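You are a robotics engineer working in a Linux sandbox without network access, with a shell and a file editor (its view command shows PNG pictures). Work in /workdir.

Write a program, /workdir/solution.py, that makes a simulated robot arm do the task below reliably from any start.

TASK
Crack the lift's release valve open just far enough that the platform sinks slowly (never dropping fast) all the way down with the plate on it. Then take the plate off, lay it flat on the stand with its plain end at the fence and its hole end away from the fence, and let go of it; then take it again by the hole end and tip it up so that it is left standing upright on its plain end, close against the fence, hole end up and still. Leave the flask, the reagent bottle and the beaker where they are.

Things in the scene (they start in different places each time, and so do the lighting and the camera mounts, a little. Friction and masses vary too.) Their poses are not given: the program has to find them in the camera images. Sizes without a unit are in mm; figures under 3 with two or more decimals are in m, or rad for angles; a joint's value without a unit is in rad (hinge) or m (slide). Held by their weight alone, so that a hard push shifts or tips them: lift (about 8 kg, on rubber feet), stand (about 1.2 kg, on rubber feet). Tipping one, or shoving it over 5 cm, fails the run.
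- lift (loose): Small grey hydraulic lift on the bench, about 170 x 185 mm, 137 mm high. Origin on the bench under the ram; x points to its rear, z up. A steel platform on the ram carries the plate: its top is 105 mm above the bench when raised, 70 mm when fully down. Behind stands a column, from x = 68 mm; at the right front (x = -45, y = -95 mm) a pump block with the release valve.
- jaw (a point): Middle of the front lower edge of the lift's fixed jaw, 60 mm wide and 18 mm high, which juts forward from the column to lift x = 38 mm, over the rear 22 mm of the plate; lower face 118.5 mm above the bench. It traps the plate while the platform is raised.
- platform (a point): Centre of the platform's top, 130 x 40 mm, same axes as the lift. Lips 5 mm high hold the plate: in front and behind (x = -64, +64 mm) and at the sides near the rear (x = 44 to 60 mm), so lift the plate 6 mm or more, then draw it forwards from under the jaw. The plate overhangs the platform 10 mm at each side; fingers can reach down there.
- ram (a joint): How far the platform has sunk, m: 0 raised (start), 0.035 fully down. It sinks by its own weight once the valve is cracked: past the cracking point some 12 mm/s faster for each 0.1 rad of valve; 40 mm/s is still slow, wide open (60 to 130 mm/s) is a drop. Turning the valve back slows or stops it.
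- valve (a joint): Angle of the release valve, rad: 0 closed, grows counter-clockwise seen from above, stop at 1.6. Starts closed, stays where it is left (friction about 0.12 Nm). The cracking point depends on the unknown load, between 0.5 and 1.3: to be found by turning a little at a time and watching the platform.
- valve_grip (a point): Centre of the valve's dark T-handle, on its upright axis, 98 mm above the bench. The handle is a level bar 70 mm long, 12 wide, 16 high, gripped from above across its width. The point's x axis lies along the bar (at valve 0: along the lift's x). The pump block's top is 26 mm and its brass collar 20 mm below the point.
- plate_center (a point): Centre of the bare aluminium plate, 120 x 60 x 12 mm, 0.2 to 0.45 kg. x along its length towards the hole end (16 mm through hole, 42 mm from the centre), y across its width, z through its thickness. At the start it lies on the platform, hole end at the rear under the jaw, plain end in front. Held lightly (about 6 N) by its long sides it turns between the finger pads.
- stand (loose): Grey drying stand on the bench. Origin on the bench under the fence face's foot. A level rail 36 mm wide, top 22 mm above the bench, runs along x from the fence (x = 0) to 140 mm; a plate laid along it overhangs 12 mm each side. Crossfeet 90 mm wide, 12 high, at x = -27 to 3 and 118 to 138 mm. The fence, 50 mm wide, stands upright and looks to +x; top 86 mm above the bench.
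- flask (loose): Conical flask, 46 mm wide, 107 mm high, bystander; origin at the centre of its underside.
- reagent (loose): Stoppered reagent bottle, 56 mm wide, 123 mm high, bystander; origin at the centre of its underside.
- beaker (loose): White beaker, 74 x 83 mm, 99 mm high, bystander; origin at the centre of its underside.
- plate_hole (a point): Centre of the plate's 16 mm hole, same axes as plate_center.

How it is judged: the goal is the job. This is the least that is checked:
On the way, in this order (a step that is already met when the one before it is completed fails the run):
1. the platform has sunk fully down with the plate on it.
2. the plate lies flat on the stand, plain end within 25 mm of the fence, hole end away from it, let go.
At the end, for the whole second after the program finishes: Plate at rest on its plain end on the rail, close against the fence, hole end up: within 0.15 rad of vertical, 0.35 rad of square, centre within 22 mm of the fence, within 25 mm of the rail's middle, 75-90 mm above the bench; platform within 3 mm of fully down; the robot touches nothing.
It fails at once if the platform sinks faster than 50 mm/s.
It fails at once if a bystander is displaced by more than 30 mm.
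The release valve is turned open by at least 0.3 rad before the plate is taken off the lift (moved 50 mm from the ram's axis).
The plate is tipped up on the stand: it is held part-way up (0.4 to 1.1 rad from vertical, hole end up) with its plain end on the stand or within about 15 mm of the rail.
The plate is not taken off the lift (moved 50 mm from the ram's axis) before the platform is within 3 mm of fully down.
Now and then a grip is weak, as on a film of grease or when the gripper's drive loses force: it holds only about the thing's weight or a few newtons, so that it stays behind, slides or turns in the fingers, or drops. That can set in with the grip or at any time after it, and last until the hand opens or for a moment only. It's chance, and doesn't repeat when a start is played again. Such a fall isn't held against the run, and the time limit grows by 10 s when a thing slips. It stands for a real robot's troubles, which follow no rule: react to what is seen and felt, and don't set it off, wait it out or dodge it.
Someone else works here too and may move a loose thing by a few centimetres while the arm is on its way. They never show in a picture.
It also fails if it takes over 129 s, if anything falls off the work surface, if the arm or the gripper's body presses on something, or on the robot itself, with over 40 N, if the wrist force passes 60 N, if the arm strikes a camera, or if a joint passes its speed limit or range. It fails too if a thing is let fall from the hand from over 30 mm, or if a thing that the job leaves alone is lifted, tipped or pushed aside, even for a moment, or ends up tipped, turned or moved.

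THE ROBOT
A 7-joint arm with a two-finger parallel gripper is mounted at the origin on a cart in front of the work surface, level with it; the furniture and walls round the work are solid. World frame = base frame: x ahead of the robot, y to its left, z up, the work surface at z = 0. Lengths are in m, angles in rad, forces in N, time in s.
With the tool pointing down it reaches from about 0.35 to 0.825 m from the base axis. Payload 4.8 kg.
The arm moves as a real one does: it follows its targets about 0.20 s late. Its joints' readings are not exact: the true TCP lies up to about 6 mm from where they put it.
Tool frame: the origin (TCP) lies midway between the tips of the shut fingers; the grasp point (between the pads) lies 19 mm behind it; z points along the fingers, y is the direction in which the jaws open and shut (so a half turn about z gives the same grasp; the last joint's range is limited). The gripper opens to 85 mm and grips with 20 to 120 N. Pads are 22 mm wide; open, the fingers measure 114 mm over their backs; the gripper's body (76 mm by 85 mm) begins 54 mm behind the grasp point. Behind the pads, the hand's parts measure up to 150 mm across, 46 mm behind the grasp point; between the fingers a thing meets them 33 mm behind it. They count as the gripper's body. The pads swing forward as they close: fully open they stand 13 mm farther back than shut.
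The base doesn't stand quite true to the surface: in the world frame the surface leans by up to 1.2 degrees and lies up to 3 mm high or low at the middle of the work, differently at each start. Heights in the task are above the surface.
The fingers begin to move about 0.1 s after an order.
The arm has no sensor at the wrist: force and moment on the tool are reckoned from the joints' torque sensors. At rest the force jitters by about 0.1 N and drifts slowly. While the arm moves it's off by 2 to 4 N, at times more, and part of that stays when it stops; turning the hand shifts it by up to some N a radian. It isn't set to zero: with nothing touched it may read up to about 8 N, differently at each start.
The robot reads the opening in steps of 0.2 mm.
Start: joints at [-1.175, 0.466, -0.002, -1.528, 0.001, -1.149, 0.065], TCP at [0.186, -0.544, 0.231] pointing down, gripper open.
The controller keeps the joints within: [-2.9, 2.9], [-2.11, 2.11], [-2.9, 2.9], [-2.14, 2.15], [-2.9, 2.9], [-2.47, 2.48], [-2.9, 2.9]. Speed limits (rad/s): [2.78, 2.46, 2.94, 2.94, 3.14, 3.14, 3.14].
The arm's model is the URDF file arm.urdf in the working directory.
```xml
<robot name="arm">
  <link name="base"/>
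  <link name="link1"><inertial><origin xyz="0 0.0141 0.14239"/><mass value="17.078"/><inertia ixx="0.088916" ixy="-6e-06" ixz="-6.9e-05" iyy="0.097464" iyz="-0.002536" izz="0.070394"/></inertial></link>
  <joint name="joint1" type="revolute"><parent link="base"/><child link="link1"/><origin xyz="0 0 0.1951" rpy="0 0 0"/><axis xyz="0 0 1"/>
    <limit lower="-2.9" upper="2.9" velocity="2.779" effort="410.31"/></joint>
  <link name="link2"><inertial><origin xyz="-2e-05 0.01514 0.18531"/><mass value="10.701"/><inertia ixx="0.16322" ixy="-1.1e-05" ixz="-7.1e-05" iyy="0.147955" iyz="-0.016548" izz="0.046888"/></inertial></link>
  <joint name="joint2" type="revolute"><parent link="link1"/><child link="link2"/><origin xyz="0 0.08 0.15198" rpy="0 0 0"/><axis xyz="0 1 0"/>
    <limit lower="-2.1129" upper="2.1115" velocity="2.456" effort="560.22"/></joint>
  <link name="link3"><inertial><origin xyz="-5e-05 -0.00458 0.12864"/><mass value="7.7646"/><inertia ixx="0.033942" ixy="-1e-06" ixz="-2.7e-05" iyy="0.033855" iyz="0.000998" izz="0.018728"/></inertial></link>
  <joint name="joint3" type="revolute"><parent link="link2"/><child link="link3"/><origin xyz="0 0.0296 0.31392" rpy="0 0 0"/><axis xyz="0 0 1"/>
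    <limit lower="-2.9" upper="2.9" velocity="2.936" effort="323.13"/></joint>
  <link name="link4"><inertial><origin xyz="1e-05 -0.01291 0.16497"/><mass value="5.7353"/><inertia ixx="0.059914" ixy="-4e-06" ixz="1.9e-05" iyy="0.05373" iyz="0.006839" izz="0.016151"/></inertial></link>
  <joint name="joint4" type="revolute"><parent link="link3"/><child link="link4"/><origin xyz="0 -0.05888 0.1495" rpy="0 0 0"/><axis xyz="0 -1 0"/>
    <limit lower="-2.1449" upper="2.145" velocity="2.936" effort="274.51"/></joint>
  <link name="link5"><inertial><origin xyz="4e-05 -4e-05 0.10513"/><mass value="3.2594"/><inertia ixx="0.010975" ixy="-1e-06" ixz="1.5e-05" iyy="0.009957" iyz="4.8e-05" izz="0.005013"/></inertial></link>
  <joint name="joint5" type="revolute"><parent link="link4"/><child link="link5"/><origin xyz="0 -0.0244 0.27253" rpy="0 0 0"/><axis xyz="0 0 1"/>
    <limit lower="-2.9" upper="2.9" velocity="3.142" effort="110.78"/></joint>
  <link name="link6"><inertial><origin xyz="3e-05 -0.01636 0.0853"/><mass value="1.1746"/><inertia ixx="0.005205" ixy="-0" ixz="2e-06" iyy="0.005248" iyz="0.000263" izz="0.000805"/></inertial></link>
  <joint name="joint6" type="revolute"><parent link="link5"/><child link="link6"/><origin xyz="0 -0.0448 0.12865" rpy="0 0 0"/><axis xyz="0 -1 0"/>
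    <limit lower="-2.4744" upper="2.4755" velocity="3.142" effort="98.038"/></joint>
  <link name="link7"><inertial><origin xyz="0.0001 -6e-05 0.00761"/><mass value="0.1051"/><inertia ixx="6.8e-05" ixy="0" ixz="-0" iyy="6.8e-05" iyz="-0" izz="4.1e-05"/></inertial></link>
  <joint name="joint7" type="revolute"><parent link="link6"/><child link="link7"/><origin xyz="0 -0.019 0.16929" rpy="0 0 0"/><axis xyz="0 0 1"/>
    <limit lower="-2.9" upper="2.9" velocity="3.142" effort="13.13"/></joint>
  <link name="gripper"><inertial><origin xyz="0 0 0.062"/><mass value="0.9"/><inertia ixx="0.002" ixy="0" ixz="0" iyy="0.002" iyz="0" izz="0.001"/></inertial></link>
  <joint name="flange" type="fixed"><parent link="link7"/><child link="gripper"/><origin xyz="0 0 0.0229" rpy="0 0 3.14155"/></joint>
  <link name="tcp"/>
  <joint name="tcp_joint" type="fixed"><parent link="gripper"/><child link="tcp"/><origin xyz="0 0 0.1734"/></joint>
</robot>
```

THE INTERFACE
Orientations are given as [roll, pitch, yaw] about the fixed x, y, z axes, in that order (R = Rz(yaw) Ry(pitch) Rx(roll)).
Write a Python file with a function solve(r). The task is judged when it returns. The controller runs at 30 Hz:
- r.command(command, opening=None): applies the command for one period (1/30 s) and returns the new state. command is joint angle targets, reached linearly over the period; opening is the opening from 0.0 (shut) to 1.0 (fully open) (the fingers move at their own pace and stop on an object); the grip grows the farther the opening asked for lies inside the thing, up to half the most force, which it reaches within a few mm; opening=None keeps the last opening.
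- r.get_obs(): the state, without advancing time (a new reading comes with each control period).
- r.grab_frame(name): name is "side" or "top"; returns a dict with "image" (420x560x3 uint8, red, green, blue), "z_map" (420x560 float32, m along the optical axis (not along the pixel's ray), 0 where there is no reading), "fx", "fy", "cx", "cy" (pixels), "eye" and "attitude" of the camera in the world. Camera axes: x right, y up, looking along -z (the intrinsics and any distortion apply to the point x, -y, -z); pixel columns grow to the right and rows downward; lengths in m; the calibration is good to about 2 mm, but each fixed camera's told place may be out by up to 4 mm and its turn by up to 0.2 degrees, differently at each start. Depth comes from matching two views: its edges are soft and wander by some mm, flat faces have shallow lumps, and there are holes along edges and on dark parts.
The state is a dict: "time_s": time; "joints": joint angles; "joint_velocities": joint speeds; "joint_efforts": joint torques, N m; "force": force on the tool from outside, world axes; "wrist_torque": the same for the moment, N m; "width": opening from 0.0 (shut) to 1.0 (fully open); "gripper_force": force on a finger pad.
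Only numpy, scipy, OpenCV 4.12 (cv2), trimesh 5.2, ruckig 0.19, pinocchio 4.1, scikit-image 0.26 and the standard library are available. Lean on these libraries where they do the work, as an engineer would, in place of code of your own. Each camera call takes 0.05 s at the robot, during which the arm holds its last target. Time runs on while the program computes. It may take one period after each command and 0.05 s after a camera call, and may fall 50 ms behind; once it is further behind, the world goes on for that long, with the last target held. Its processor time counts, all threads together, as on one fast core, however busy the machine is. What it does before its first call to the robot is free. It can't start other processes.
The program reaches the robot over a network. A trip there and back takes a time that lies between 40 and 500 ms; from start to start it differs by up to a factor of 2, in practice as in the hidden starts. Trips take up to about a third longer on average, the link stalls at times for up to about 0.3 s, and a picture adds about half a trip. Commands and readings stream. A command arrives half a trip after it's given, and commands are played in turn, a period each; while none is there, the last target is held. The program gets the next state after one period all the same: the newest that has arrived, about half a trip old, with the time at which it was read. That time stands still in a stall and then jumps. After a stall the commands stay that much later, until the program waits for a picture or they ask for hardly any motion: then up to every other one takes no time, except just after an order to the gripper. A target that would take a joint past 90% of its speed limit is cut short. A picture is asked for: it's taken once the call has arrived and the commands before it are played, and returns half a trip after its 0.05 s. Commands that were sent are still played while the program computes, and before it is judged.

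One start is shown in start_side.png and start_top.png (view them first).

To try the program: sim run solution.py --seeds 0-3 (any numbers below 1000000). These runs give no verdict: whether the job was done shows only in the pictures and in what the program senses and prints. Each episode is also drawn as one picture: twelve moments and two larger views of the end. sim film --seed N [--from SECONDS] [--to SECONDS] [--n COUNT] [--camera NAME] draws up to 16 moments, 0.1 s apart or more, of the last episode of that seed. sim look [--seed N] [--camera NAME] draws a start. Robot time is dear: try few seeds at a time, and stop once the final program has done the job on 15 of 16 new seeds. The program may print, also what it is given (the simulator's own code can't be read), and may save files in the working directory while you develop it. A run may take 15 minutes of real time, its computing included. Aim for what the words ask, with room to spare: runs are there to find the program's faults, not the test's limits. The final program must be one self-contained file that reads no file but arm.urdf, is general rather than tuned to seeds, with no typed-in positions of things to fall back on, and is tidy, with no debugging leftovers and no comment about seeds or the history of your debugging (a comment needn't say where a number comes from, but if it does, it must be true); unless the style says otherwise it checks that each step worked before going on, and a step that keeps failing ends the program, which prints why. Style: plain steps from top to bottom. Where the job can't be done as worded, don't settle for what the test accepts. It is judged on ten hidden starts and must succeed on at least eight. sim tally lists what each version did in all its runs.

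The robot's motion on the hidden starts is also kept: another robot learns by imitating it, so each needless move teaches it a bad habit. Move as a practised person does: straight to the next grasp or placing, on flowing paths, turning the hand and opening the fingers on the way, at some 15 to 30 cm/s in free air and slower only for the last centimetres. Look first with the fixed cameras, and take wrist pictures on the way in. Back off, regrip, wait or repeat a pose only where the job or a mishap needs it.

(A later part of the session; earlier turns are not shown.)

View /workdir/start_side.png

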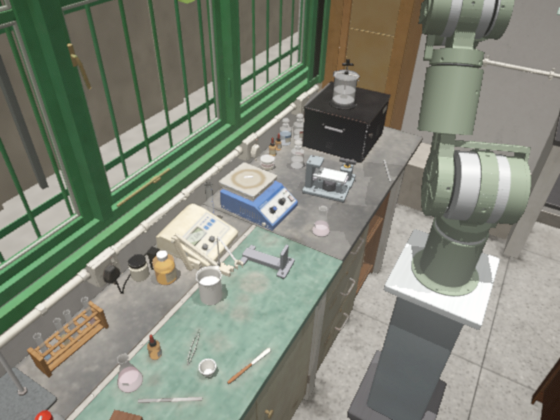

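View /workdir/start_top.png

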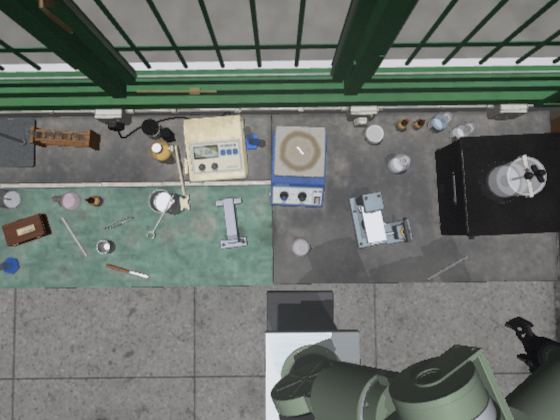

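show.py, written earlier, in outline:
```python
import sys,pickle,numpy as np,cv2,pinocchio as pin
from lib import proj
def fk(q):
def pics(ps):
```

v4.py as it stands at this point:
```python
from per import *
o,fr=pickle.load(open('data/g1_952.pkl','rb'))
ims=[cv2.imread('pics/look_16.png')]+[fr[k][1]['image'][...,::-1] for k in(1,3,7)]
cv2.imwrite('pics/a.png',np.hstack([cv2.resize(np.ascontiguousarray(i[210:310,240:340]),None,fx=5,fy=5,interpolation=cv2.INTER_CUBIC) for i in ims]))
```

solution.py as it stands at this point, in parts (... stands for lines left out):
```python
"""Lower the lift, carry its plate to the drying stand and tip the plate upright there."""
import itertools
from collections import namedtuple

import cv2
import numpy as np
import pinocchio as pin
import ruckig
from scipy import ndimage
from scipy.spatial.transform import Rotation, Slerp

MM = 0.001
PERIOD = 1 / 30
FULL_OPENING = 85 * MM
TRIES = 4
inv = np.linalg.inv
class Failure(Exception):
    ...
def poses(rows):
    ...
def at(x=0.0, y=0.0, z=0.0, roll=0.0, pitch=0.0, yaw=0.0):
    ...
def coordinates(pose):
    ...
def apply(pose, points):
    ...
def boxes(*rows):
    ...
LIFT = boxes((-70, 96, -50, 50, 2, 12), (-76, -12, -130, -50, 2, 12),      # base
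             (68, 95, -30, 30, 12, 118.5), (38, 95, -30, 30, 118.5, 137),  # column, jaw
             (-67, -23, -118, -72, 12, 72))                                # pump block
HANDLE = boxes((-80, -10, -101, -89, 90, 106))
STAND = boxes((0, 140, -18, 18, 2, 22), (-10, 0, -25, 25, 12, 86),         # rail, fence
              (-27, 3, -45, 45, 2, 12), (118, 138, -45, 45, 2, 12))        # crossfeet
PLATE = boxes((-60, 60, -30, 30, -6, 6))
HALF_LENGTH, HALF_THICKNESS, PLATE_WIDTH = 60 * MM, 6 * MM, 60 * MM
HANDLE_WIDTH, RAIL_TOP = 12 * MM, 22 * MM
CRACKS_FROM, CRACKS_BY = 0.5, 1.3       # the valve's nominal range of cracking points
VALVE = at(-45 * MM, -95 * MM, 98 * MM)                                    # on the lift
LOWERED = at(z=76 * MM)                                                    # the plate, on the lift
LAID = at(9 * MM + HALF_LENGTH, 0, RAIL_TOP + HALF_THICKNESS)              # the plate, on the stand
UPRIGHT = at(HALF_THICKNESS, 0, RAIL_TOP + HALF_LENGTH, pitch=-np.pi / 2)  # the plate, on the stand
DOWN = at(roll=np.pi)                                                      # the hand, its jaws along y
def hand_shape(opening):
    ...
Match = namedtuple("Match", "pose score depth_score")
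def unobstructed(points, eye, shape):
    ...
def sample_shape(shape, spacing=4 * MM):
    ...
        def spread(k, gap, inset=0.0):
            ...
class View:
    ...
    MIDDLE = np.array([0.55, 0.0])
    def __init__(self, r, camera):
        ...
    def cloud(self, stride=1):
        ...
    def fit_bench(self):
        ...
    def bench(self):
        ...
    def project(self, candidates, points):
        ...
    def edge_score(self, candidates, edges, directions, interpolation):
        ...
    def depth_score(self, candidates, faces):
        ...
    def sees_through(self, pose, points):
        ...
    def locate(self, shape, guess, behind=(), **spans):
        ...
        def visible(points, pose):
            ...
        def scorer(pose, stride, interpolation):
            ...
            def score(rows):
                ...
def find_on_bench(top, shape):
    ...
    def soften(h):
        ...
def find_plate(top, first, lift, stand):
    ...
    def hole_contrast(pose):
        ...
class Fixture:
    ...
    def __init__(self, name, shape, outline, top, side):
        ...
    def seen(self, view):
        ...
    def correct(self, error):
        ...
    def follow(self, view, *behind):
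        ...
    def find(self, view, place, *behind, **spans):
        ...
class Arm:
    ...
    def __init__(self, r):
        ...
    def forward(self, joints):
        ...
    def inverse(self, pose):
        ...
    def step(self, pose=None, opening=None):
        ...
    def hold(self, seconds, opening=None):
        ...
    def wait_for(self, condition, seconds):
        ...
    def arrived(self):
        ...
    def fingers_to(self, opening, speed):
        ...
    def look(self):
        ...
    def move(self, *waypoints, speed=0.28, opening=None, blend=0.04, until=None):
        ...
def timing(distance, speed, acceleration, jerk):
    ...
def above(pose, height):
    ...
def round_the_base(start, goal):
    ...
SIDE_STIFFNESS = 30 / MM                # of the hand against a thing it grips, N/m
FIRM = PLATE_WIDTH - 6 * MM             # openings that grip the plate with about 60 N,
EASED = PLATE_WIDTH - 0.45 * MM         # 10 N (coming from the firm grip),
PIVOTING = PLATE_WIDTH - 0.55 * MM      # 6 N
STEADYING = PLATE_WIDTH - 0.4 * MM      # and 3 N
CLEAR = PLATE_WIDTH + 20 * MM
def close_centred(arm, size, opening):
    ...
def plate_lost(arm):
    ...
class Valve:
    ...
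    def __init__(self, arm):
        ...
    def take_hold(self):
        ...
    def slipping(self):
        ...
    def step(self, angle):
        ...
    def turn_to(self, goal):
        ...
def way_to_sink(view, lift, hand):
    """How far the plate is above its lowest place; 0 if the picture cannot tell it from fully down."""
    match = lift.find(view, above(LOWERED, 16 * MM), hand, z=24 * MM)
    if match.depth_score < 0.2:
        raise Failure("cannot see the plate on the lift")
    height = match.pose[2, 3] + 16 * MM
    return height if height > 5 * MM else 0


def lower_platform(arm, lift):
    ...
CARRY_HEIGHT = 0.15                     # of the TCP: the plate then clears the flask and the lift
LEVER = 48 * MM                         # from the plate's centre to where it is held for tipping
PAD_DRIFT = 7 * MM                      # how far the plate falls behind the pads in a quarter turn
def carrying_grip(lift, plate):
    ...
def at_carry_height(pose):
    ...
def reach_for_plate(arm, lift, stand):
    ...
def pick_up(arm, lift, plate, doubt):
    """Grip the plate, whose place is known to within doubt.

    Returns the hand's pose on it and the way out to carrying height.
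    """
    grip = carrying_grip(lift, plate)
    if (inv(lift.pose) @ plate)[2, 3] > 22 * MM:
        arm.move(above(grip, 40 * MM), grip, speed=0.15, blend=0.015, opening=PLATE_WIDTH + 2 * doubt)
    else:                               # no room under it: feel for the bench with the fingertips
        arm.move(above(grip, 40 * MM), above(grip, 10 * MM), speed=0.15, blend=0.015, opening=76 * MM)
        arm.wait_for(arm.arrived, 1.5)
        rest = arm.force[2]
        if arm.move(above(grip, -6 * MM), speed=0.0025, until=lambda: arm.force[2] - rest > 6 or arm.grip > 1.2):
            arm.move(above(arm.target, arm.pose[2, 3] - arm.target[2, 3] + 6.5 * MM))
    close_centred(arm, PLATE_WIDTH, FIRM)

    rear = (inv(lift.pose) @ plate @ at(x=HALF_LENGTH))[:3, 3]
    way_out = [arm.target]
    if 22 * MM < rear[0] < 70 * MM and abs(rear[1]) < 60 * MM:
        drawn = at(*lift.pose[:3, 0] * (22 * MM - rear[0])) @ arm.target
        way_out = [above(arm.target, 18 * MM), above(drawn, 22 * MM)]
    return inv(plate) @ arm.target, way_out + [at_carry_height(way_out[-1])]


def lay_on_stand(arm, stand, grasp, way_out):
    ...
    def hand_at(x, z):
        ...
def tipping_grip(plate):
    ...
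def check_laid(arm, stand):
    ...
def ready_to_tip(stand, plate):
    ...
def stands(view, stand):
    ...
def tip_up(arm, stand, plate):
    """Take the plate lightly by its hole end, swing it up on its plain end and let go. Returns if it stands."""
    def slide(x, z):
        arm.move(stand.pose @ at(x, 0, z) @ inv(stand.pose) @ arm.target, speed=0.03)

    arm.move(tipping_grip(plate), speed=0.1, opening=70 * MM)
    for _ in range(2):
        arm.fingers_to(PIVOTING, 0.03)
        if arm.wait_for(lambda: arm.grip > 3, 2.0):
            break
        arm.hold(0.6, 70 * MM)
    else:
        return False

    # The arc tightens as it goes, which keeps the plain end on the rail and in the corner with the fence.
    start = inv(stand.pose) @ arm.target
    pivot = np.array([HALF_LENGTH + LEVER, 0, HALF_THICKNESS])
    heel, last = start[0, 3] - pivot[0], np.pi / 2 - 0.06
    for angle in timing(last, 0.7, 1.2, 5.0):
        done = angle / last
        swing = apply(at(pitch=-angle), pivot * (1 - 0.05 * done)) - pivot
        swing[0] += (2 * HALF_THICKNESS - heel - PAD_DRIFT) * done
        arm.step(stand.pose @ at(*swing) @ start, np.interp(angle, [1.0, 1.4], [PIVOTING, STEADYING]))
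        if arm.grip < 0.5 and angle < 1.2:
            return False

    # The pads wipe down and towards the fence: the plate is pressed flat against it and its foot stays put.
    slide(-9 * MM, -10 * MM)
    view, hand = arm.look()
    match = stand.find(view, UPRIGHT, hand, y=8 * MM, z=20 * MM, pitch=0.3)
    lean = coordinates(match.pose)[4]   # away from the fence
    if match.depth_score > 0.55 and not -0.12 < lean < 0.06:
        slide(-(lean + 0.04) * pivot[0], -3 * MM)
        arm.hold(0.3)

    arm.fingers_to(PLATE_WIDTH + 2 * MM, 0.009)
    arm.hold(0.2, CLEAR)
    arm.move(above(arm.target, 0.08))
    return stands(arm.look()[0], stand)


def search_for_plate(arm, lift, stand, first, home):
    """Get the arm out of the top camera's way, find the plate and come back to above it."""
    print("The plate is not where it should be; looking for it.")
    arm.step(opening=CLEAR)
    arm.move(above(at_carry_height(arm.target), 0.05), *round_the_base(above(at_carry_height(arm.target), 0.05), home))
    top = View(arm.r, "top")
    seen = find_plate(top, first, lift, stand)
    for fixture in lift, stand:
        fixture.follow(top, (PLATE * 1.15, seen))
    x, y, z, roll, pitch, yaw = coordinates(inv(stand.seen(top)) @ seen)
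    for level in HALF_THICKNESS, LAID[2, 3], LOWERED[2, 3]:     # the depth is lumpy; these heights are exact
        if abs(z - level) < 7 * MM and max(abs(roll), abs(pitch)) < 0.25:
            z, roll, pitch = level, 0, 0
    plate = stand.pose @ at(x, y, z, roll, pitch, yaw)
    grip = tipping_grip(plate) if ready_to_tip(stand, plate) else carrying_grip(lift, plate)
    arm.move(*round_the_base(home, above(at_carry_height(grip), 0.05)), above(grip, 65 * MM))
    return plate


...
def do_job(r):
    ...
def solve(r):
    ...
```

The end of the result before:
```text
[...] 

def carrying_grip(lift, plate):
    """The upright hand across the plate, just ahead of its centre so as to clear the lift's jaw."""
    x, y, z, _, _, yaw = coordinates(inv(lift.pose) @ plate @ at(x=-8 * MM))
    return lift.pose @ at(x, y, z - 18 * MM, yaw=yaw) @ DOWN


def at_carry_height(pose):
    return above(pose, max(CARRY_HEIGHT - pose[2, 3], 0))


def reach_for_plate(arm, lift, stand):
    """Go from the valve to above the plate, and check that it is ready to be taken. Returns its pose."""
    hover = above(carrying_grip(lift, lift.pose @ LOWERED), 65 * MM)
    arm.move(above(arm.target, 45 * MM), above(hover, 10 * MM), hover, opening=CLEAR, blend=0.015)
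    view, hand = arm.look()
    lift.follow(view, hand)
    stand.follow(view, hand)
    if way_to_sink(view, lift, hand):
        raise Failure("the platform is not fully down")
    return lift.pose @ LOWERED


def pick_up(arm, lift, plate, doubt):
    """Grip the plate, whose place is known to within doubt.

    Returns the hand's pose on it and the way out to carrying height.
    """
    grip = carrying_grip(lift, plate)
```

```bash
cd /workdir; python - <<'E'
s=open('solution.py').read()
def sub(a,b):
    global s
    assert s.count(a)==1,(a,s.count(a)); s=s.replace(a,b)
sub('"""Lower the lift, carry its plate to the drying stand and tip the plate upright there."""','''"""Lower the lift, carry its plate to the drying stand and tip the plate upright there.

The lift and the stand are found by fitting box models to both cameras' pictures. While the arm works
it hides them from the top camera, so the side camera watches. The cameras' remaining error is felt
out at the valve. do_job, at the end, lists the steps.
"""''')
sub('height > 5 * MM else 0','height > 7 * MM else 0')
sub('''    return stands(arm.look()[0], stand)''','''    view, _ = arm.look()
    return stands(view, stand)''')
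sub('''    arm.move(above(at_carry_height(arm.target), 0.05), *round_the_base(above(at_carry_height(arm.target), 0.05), home))
''','''    raised = above(at_carry_height(arm.target), 0.05)
    arm.move(raised, *round_the_base(raised, home))
''')
sub('''        arm.move(above(grip, 40 * MM), above(grip, 10 * MM), speed=0.15, blend=0.015, opening=76 * MM)''','''        arm.move(above(grip, 40 * MM), above(grip, 10 * MM), speed=0.15, blend=0.015, opening=PLATE_WIDTH + 16 * MM)''')
open('solution.py','w').write(s)
E
awk 'length>120' solution.py; sim run solution.py --seeds 100-107
```

```text
seed 100: ran (31.51 s, 0.71 s of it while the program computed)
  peaks (forces smoothed over 0.04 s; joint_speed as a share of its limit): {'wrist_N': 28.23, 'joint_speed': 0.48}
  printed:
    The platform has already sunk with the valve shut, so there is no cracking point to find.
    Done: the plate stands on its plain end at the fence.
seed 101: ran (32.57 s, 0.72 s of it while the program computed)
  peaks (forces smoothed over 0.04 s; joint_speed as a share of its limit): {'wrist_N': 26.01, 'joint_speed': 0.43}
  printed:
    The platform has already sunk with the valve shut, so there is no cracking point to find.
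    Done: the plate stands on its plain end at the fence.
seed 102: ran (36.18 s, 0.88 s of it while the program computed)
  peaks (forces smoothed over 0.04 s; joint_speed as a share of its limit): {'wrist_N': 41.33, 'joint_speed': 0.46}; upsets: ['stand was moved 26 mm at 21.2 s']
  printed:
    The platform has already sunk with the valve shut, so there is no cracking point to find.
    The stand has been moved.
    Done: the plate stands on its plain end at the fence.
seed 103: ran (35.29 s, 0.65 s of it while the program computed)
  peaks (forces smoothed over 0.04 s; joint_speed as a share of its limit): {'wrist_N': 18.56, 'joint_speed': 0.44}; upsets: ['stand was moved 18 mm at 3.5 s']
  printed:
    The platform has already sunk with the valve shut, so there is no cracking point to find.
    The stand has been moved.
    Done: the plate stands on its plain end at the fence.
seed 104: ran (32.52 s, 0.47 s of it while the program computed)
  peaks (forces smoothed over 0.04 s; joint_speed as a share of its limit): {'wrist_N': 26.94, 'joint_speed': 0.47}
  printed:
    The platform has already sunk with the valve shut, so there is no cracking point to find.
    Done: the plate stands on its plain end at the fence.
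seed 105: ran (31.68 s, 0.65 s of it while the program computed)
  peaks (forces smoothed over 0.04 s; joint_speed as a share of its limit): {'wrist_N': 24.38, 'joint_speed': 0.48}; upsets: ['stand was moved 29 mm at 17.8 s']
  printed:
    The platform has already sunk with the valve shut, so there is no cracking point to find.
    The stand has been moved.
    Done: the plate stands on its plain end at the fence.
seed 106: ran (33.63 s, 1.13 s of it while the program computed)
  peaks (forces smoothed over 0.04 s; joint_speed as a share of its limit): {'wrist_N': 23.66, 'joint_speed': 0.43}
  printed:
    The platform has already sunk with the valve shut, so there is no cracking point to find.
    Done: the plate stands on its plain end at the fence.
seed 107: ran (32.88 s, 0.53 s of it while the program computed)
  peaks (forces smoothed over 0.04 s; joint_speed as a share of its limit): {'wrist_N': 29.01, 'joint_speed': 0.48}
  printed:
    The platform has already sunk with the valve shut, so there is no cracking point to find.
    Done: the plate stands on its plain end at the fence.
seed 100 drawn, picture: /workdir/pics/film_40_100.png
seed 101 drawn, picture: /workdir/pics/film_40_101.png
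seed 102 drawn, picture: /workdir/pics/film_40_102.png
seed 103 drawn, picture: /workdir/pics/film_40_103.png
seed 104 drawn, picture: /workdir/pics/film_40_104.png
seed 105 drawn, picture: /workdir/pics/film_40_105.png
seed 106 drawn, picture: /workdir/pics/film_40_106.png
seed 107 drawn, picture: /workdir/pics/film_40_107.png
8 run
```

```bash
cd /workdir; cat > ends.py <<'E'
import sys,glob,os,cv2,numpy as np
im=[]
for s in sys.argv[1:]:
    p=max(glob.glob(f'pics/film_*_{s}.png'),key=os.path.getmtime);i=cv2.imread(p)[675:,600:][125:325,225:385]
    i=cv2.resize(((i/255)**.7*255).astype('u1'),None,fx=3,fy=3,interpolation=cv2.INTER_CUBIC);cv2.putText(i,s,(5,20),0,.7,(0,255,255),2);im.append(i)
while len(im)%4: im.append(im[0]*0)
cv2.imwrite('pics/a.png',np.vstack([np.hstack(im[i:i+4]) for i in range(0,len(im),4)]))
E
python ends.py 100 101 102 103 104 105 106 107; sim tally | tail -3
```

View /workdir/pics/a.png

```text
version 5, dev.py: 11 runs, on seeds 3-12,14; peak wrist force 69 N, highest fall 0 mm, largest shift of a thing to be left alone 0 mm
version 6, fault.py: 7 runs, on seeds 7,9-10,13-16; peak wrist force 45 N, highest fall 90 mm, largest shift of a thing to be left alone 185 mm
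version 7, solution.py as it stands: 8 runs, on seeds 100-107; peak wrist force 41 N, highest fall 0 mm, largest shift of a thing to be left alone 0 mm
```

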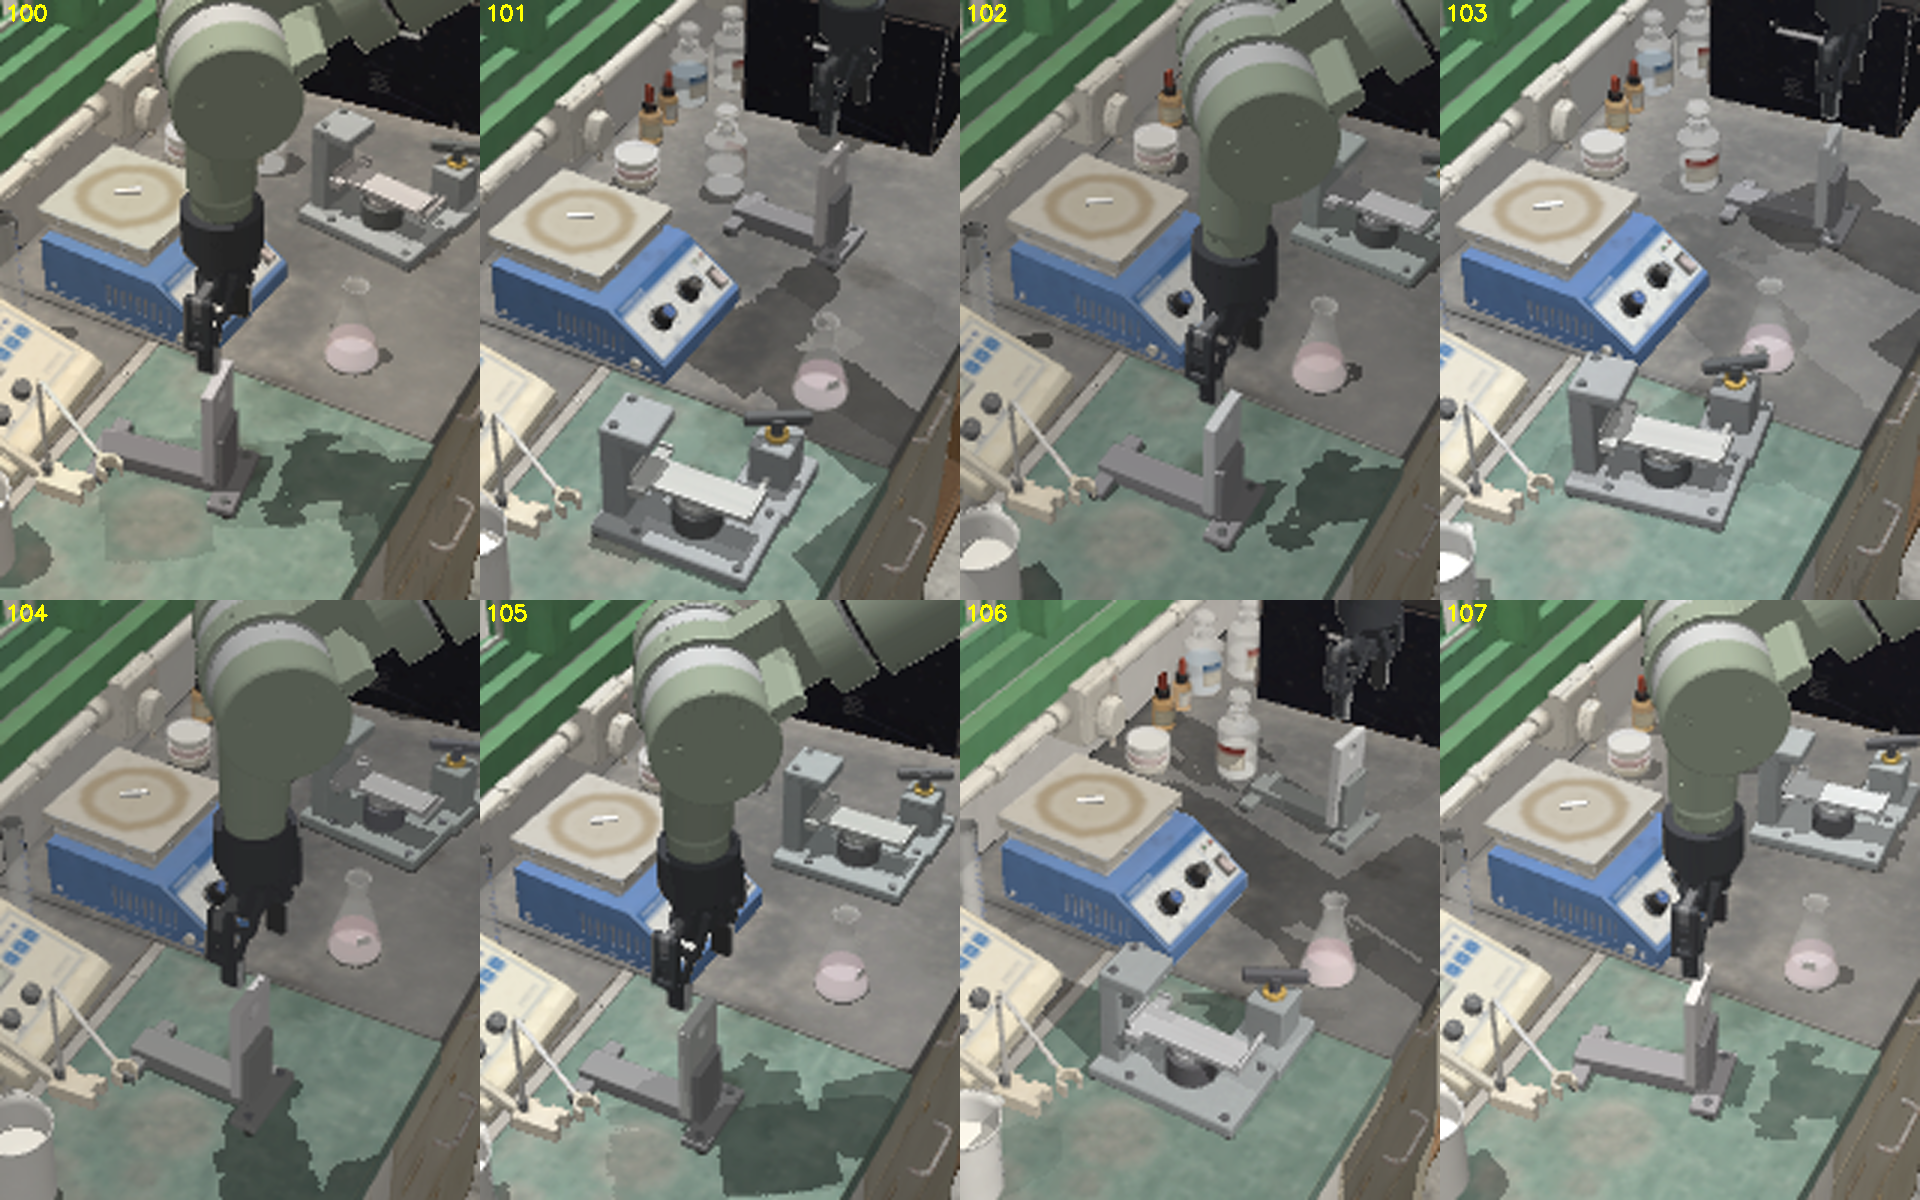

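```bash
cd /workdir; cat > v8.py <<'E'
import sys,pickle,glob,numpy as np,cv2
from solution import *
from show import fk
class F:
    def __init__(s,f): s.f=f
    def grab_frame(s,n): return s.f
V=lambda x:View(F(x[1]),x[0]);PLAT=boxes((-65,65,-20,20,-8,0))
for p in sorted(glob.glob('data/r_*')):
    log,fr=pickle.load(open(p,'rb'));t,s=V(fr[0]),V(fr[1]);sh=np.vstack([LIFT,HANDLE]);L=Fixture('l',sh,np.vstack([sh,PLATE+[0,0,.09]]),t,s);out=p[-10:-4]
    for x in fr[-3:]:
        if x[0]!='side': continue
        v=V(x);m=v.locate(PLAT,L.seen(v)@at(z=.086),[(LIFT,L.seen(v))],z=.024);out+='  %.0fs: %.0f (d %.2f)'%(x[2]['time_s'],(inv(L.seen(v))@m.pose)[2,3]*1e3,m.depth_score)
    print(out)
log,fr=pickle.load(open('old/d_r_0.4748.pkl','rb'));tops=[x for x in fr if x[0]=='top']
a=np.hstack([cv2.resize(np.ascontiguousarray(x[1]['image'][140:300,190:440,::-1]),None,fx=4,fy=4,interpolation=cv2.INTER_CUBIC) for x in tops])
log,fr=pickle.load(open('data/r_0.4464.pkl','rb'))
b=np.hstack([cv2.resize(np.ascontiguousarray(fr[k][1]['image'][210:310,240:340,::-1]),None,fx=5,fy=5,interpolation=cv2.INTER_CUBIC) for k in(1,-5,-4,-1)])
cv2.imwrite('pics/a.png',np.vstack([a,b]))
E
python v8.py
```

View /workdir/pics/a.png

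```text
0.4461  25s: 69 (d 0.61)  31s: 70 (d 0.53)  33s: 70 (d 0.57)
0.4464  33s: 72 (d 0.58)  39s: 71 (d 0.68)  41s: 68 (d 0.68)
0.4504  27s: 69 (d 0.55)  33s: 69 (d 0.55)  35s: 68 (d 0.54)
0.4554  25s: 70 (d 0.72)  30s: 70 (d 0.67)  32s: 70 (d 0.60)
0.4567  28s: 70 (d 0.41)  34s: 70 (d 0.47)  37s: 71 (d 0.49)
0.4598  27s: 70 (d 0.55)  33s: 70 (d 0.60)  35s: 70 (d 0.52)
0.4626  41s: 70 (d 0.48)  47s: 70 (d 0.65)  49s: 70 (d 0.59)
0.4632  23s: 66 (d 0.50)  29s: 66 (d 0.58)  31s: 66 (d 0.53)
0.4681  24s: 70 (d 0.48)  30s: 70 (d 0.45)  32s: 70 (d 0.45)
0.4724  38s: 69 (d 0.55)  44s: 69 (d 0.54)  46s: 70 (d 0.62)
0.4748  43s: 70 (d 0.65)  49s: 70 (d 0.60)  51s: 70 (d 0.59)
0.4884  24s: 69 (d 0.56)  30s: 69 (d 0.50)  32s: 70 (d 0.59)
0.4913  50s: 66 (d 0.46)  52s: 66 (d 0.56)
0.4994  40s: 70 (d 0.61)  46s: 70 (d 0.72)  48s: 70 (d 0.61)
0.5020  24s: 70 (d 0.32)  30s: 70 (d 0.33)  32s: 70 (d 0.41)
```

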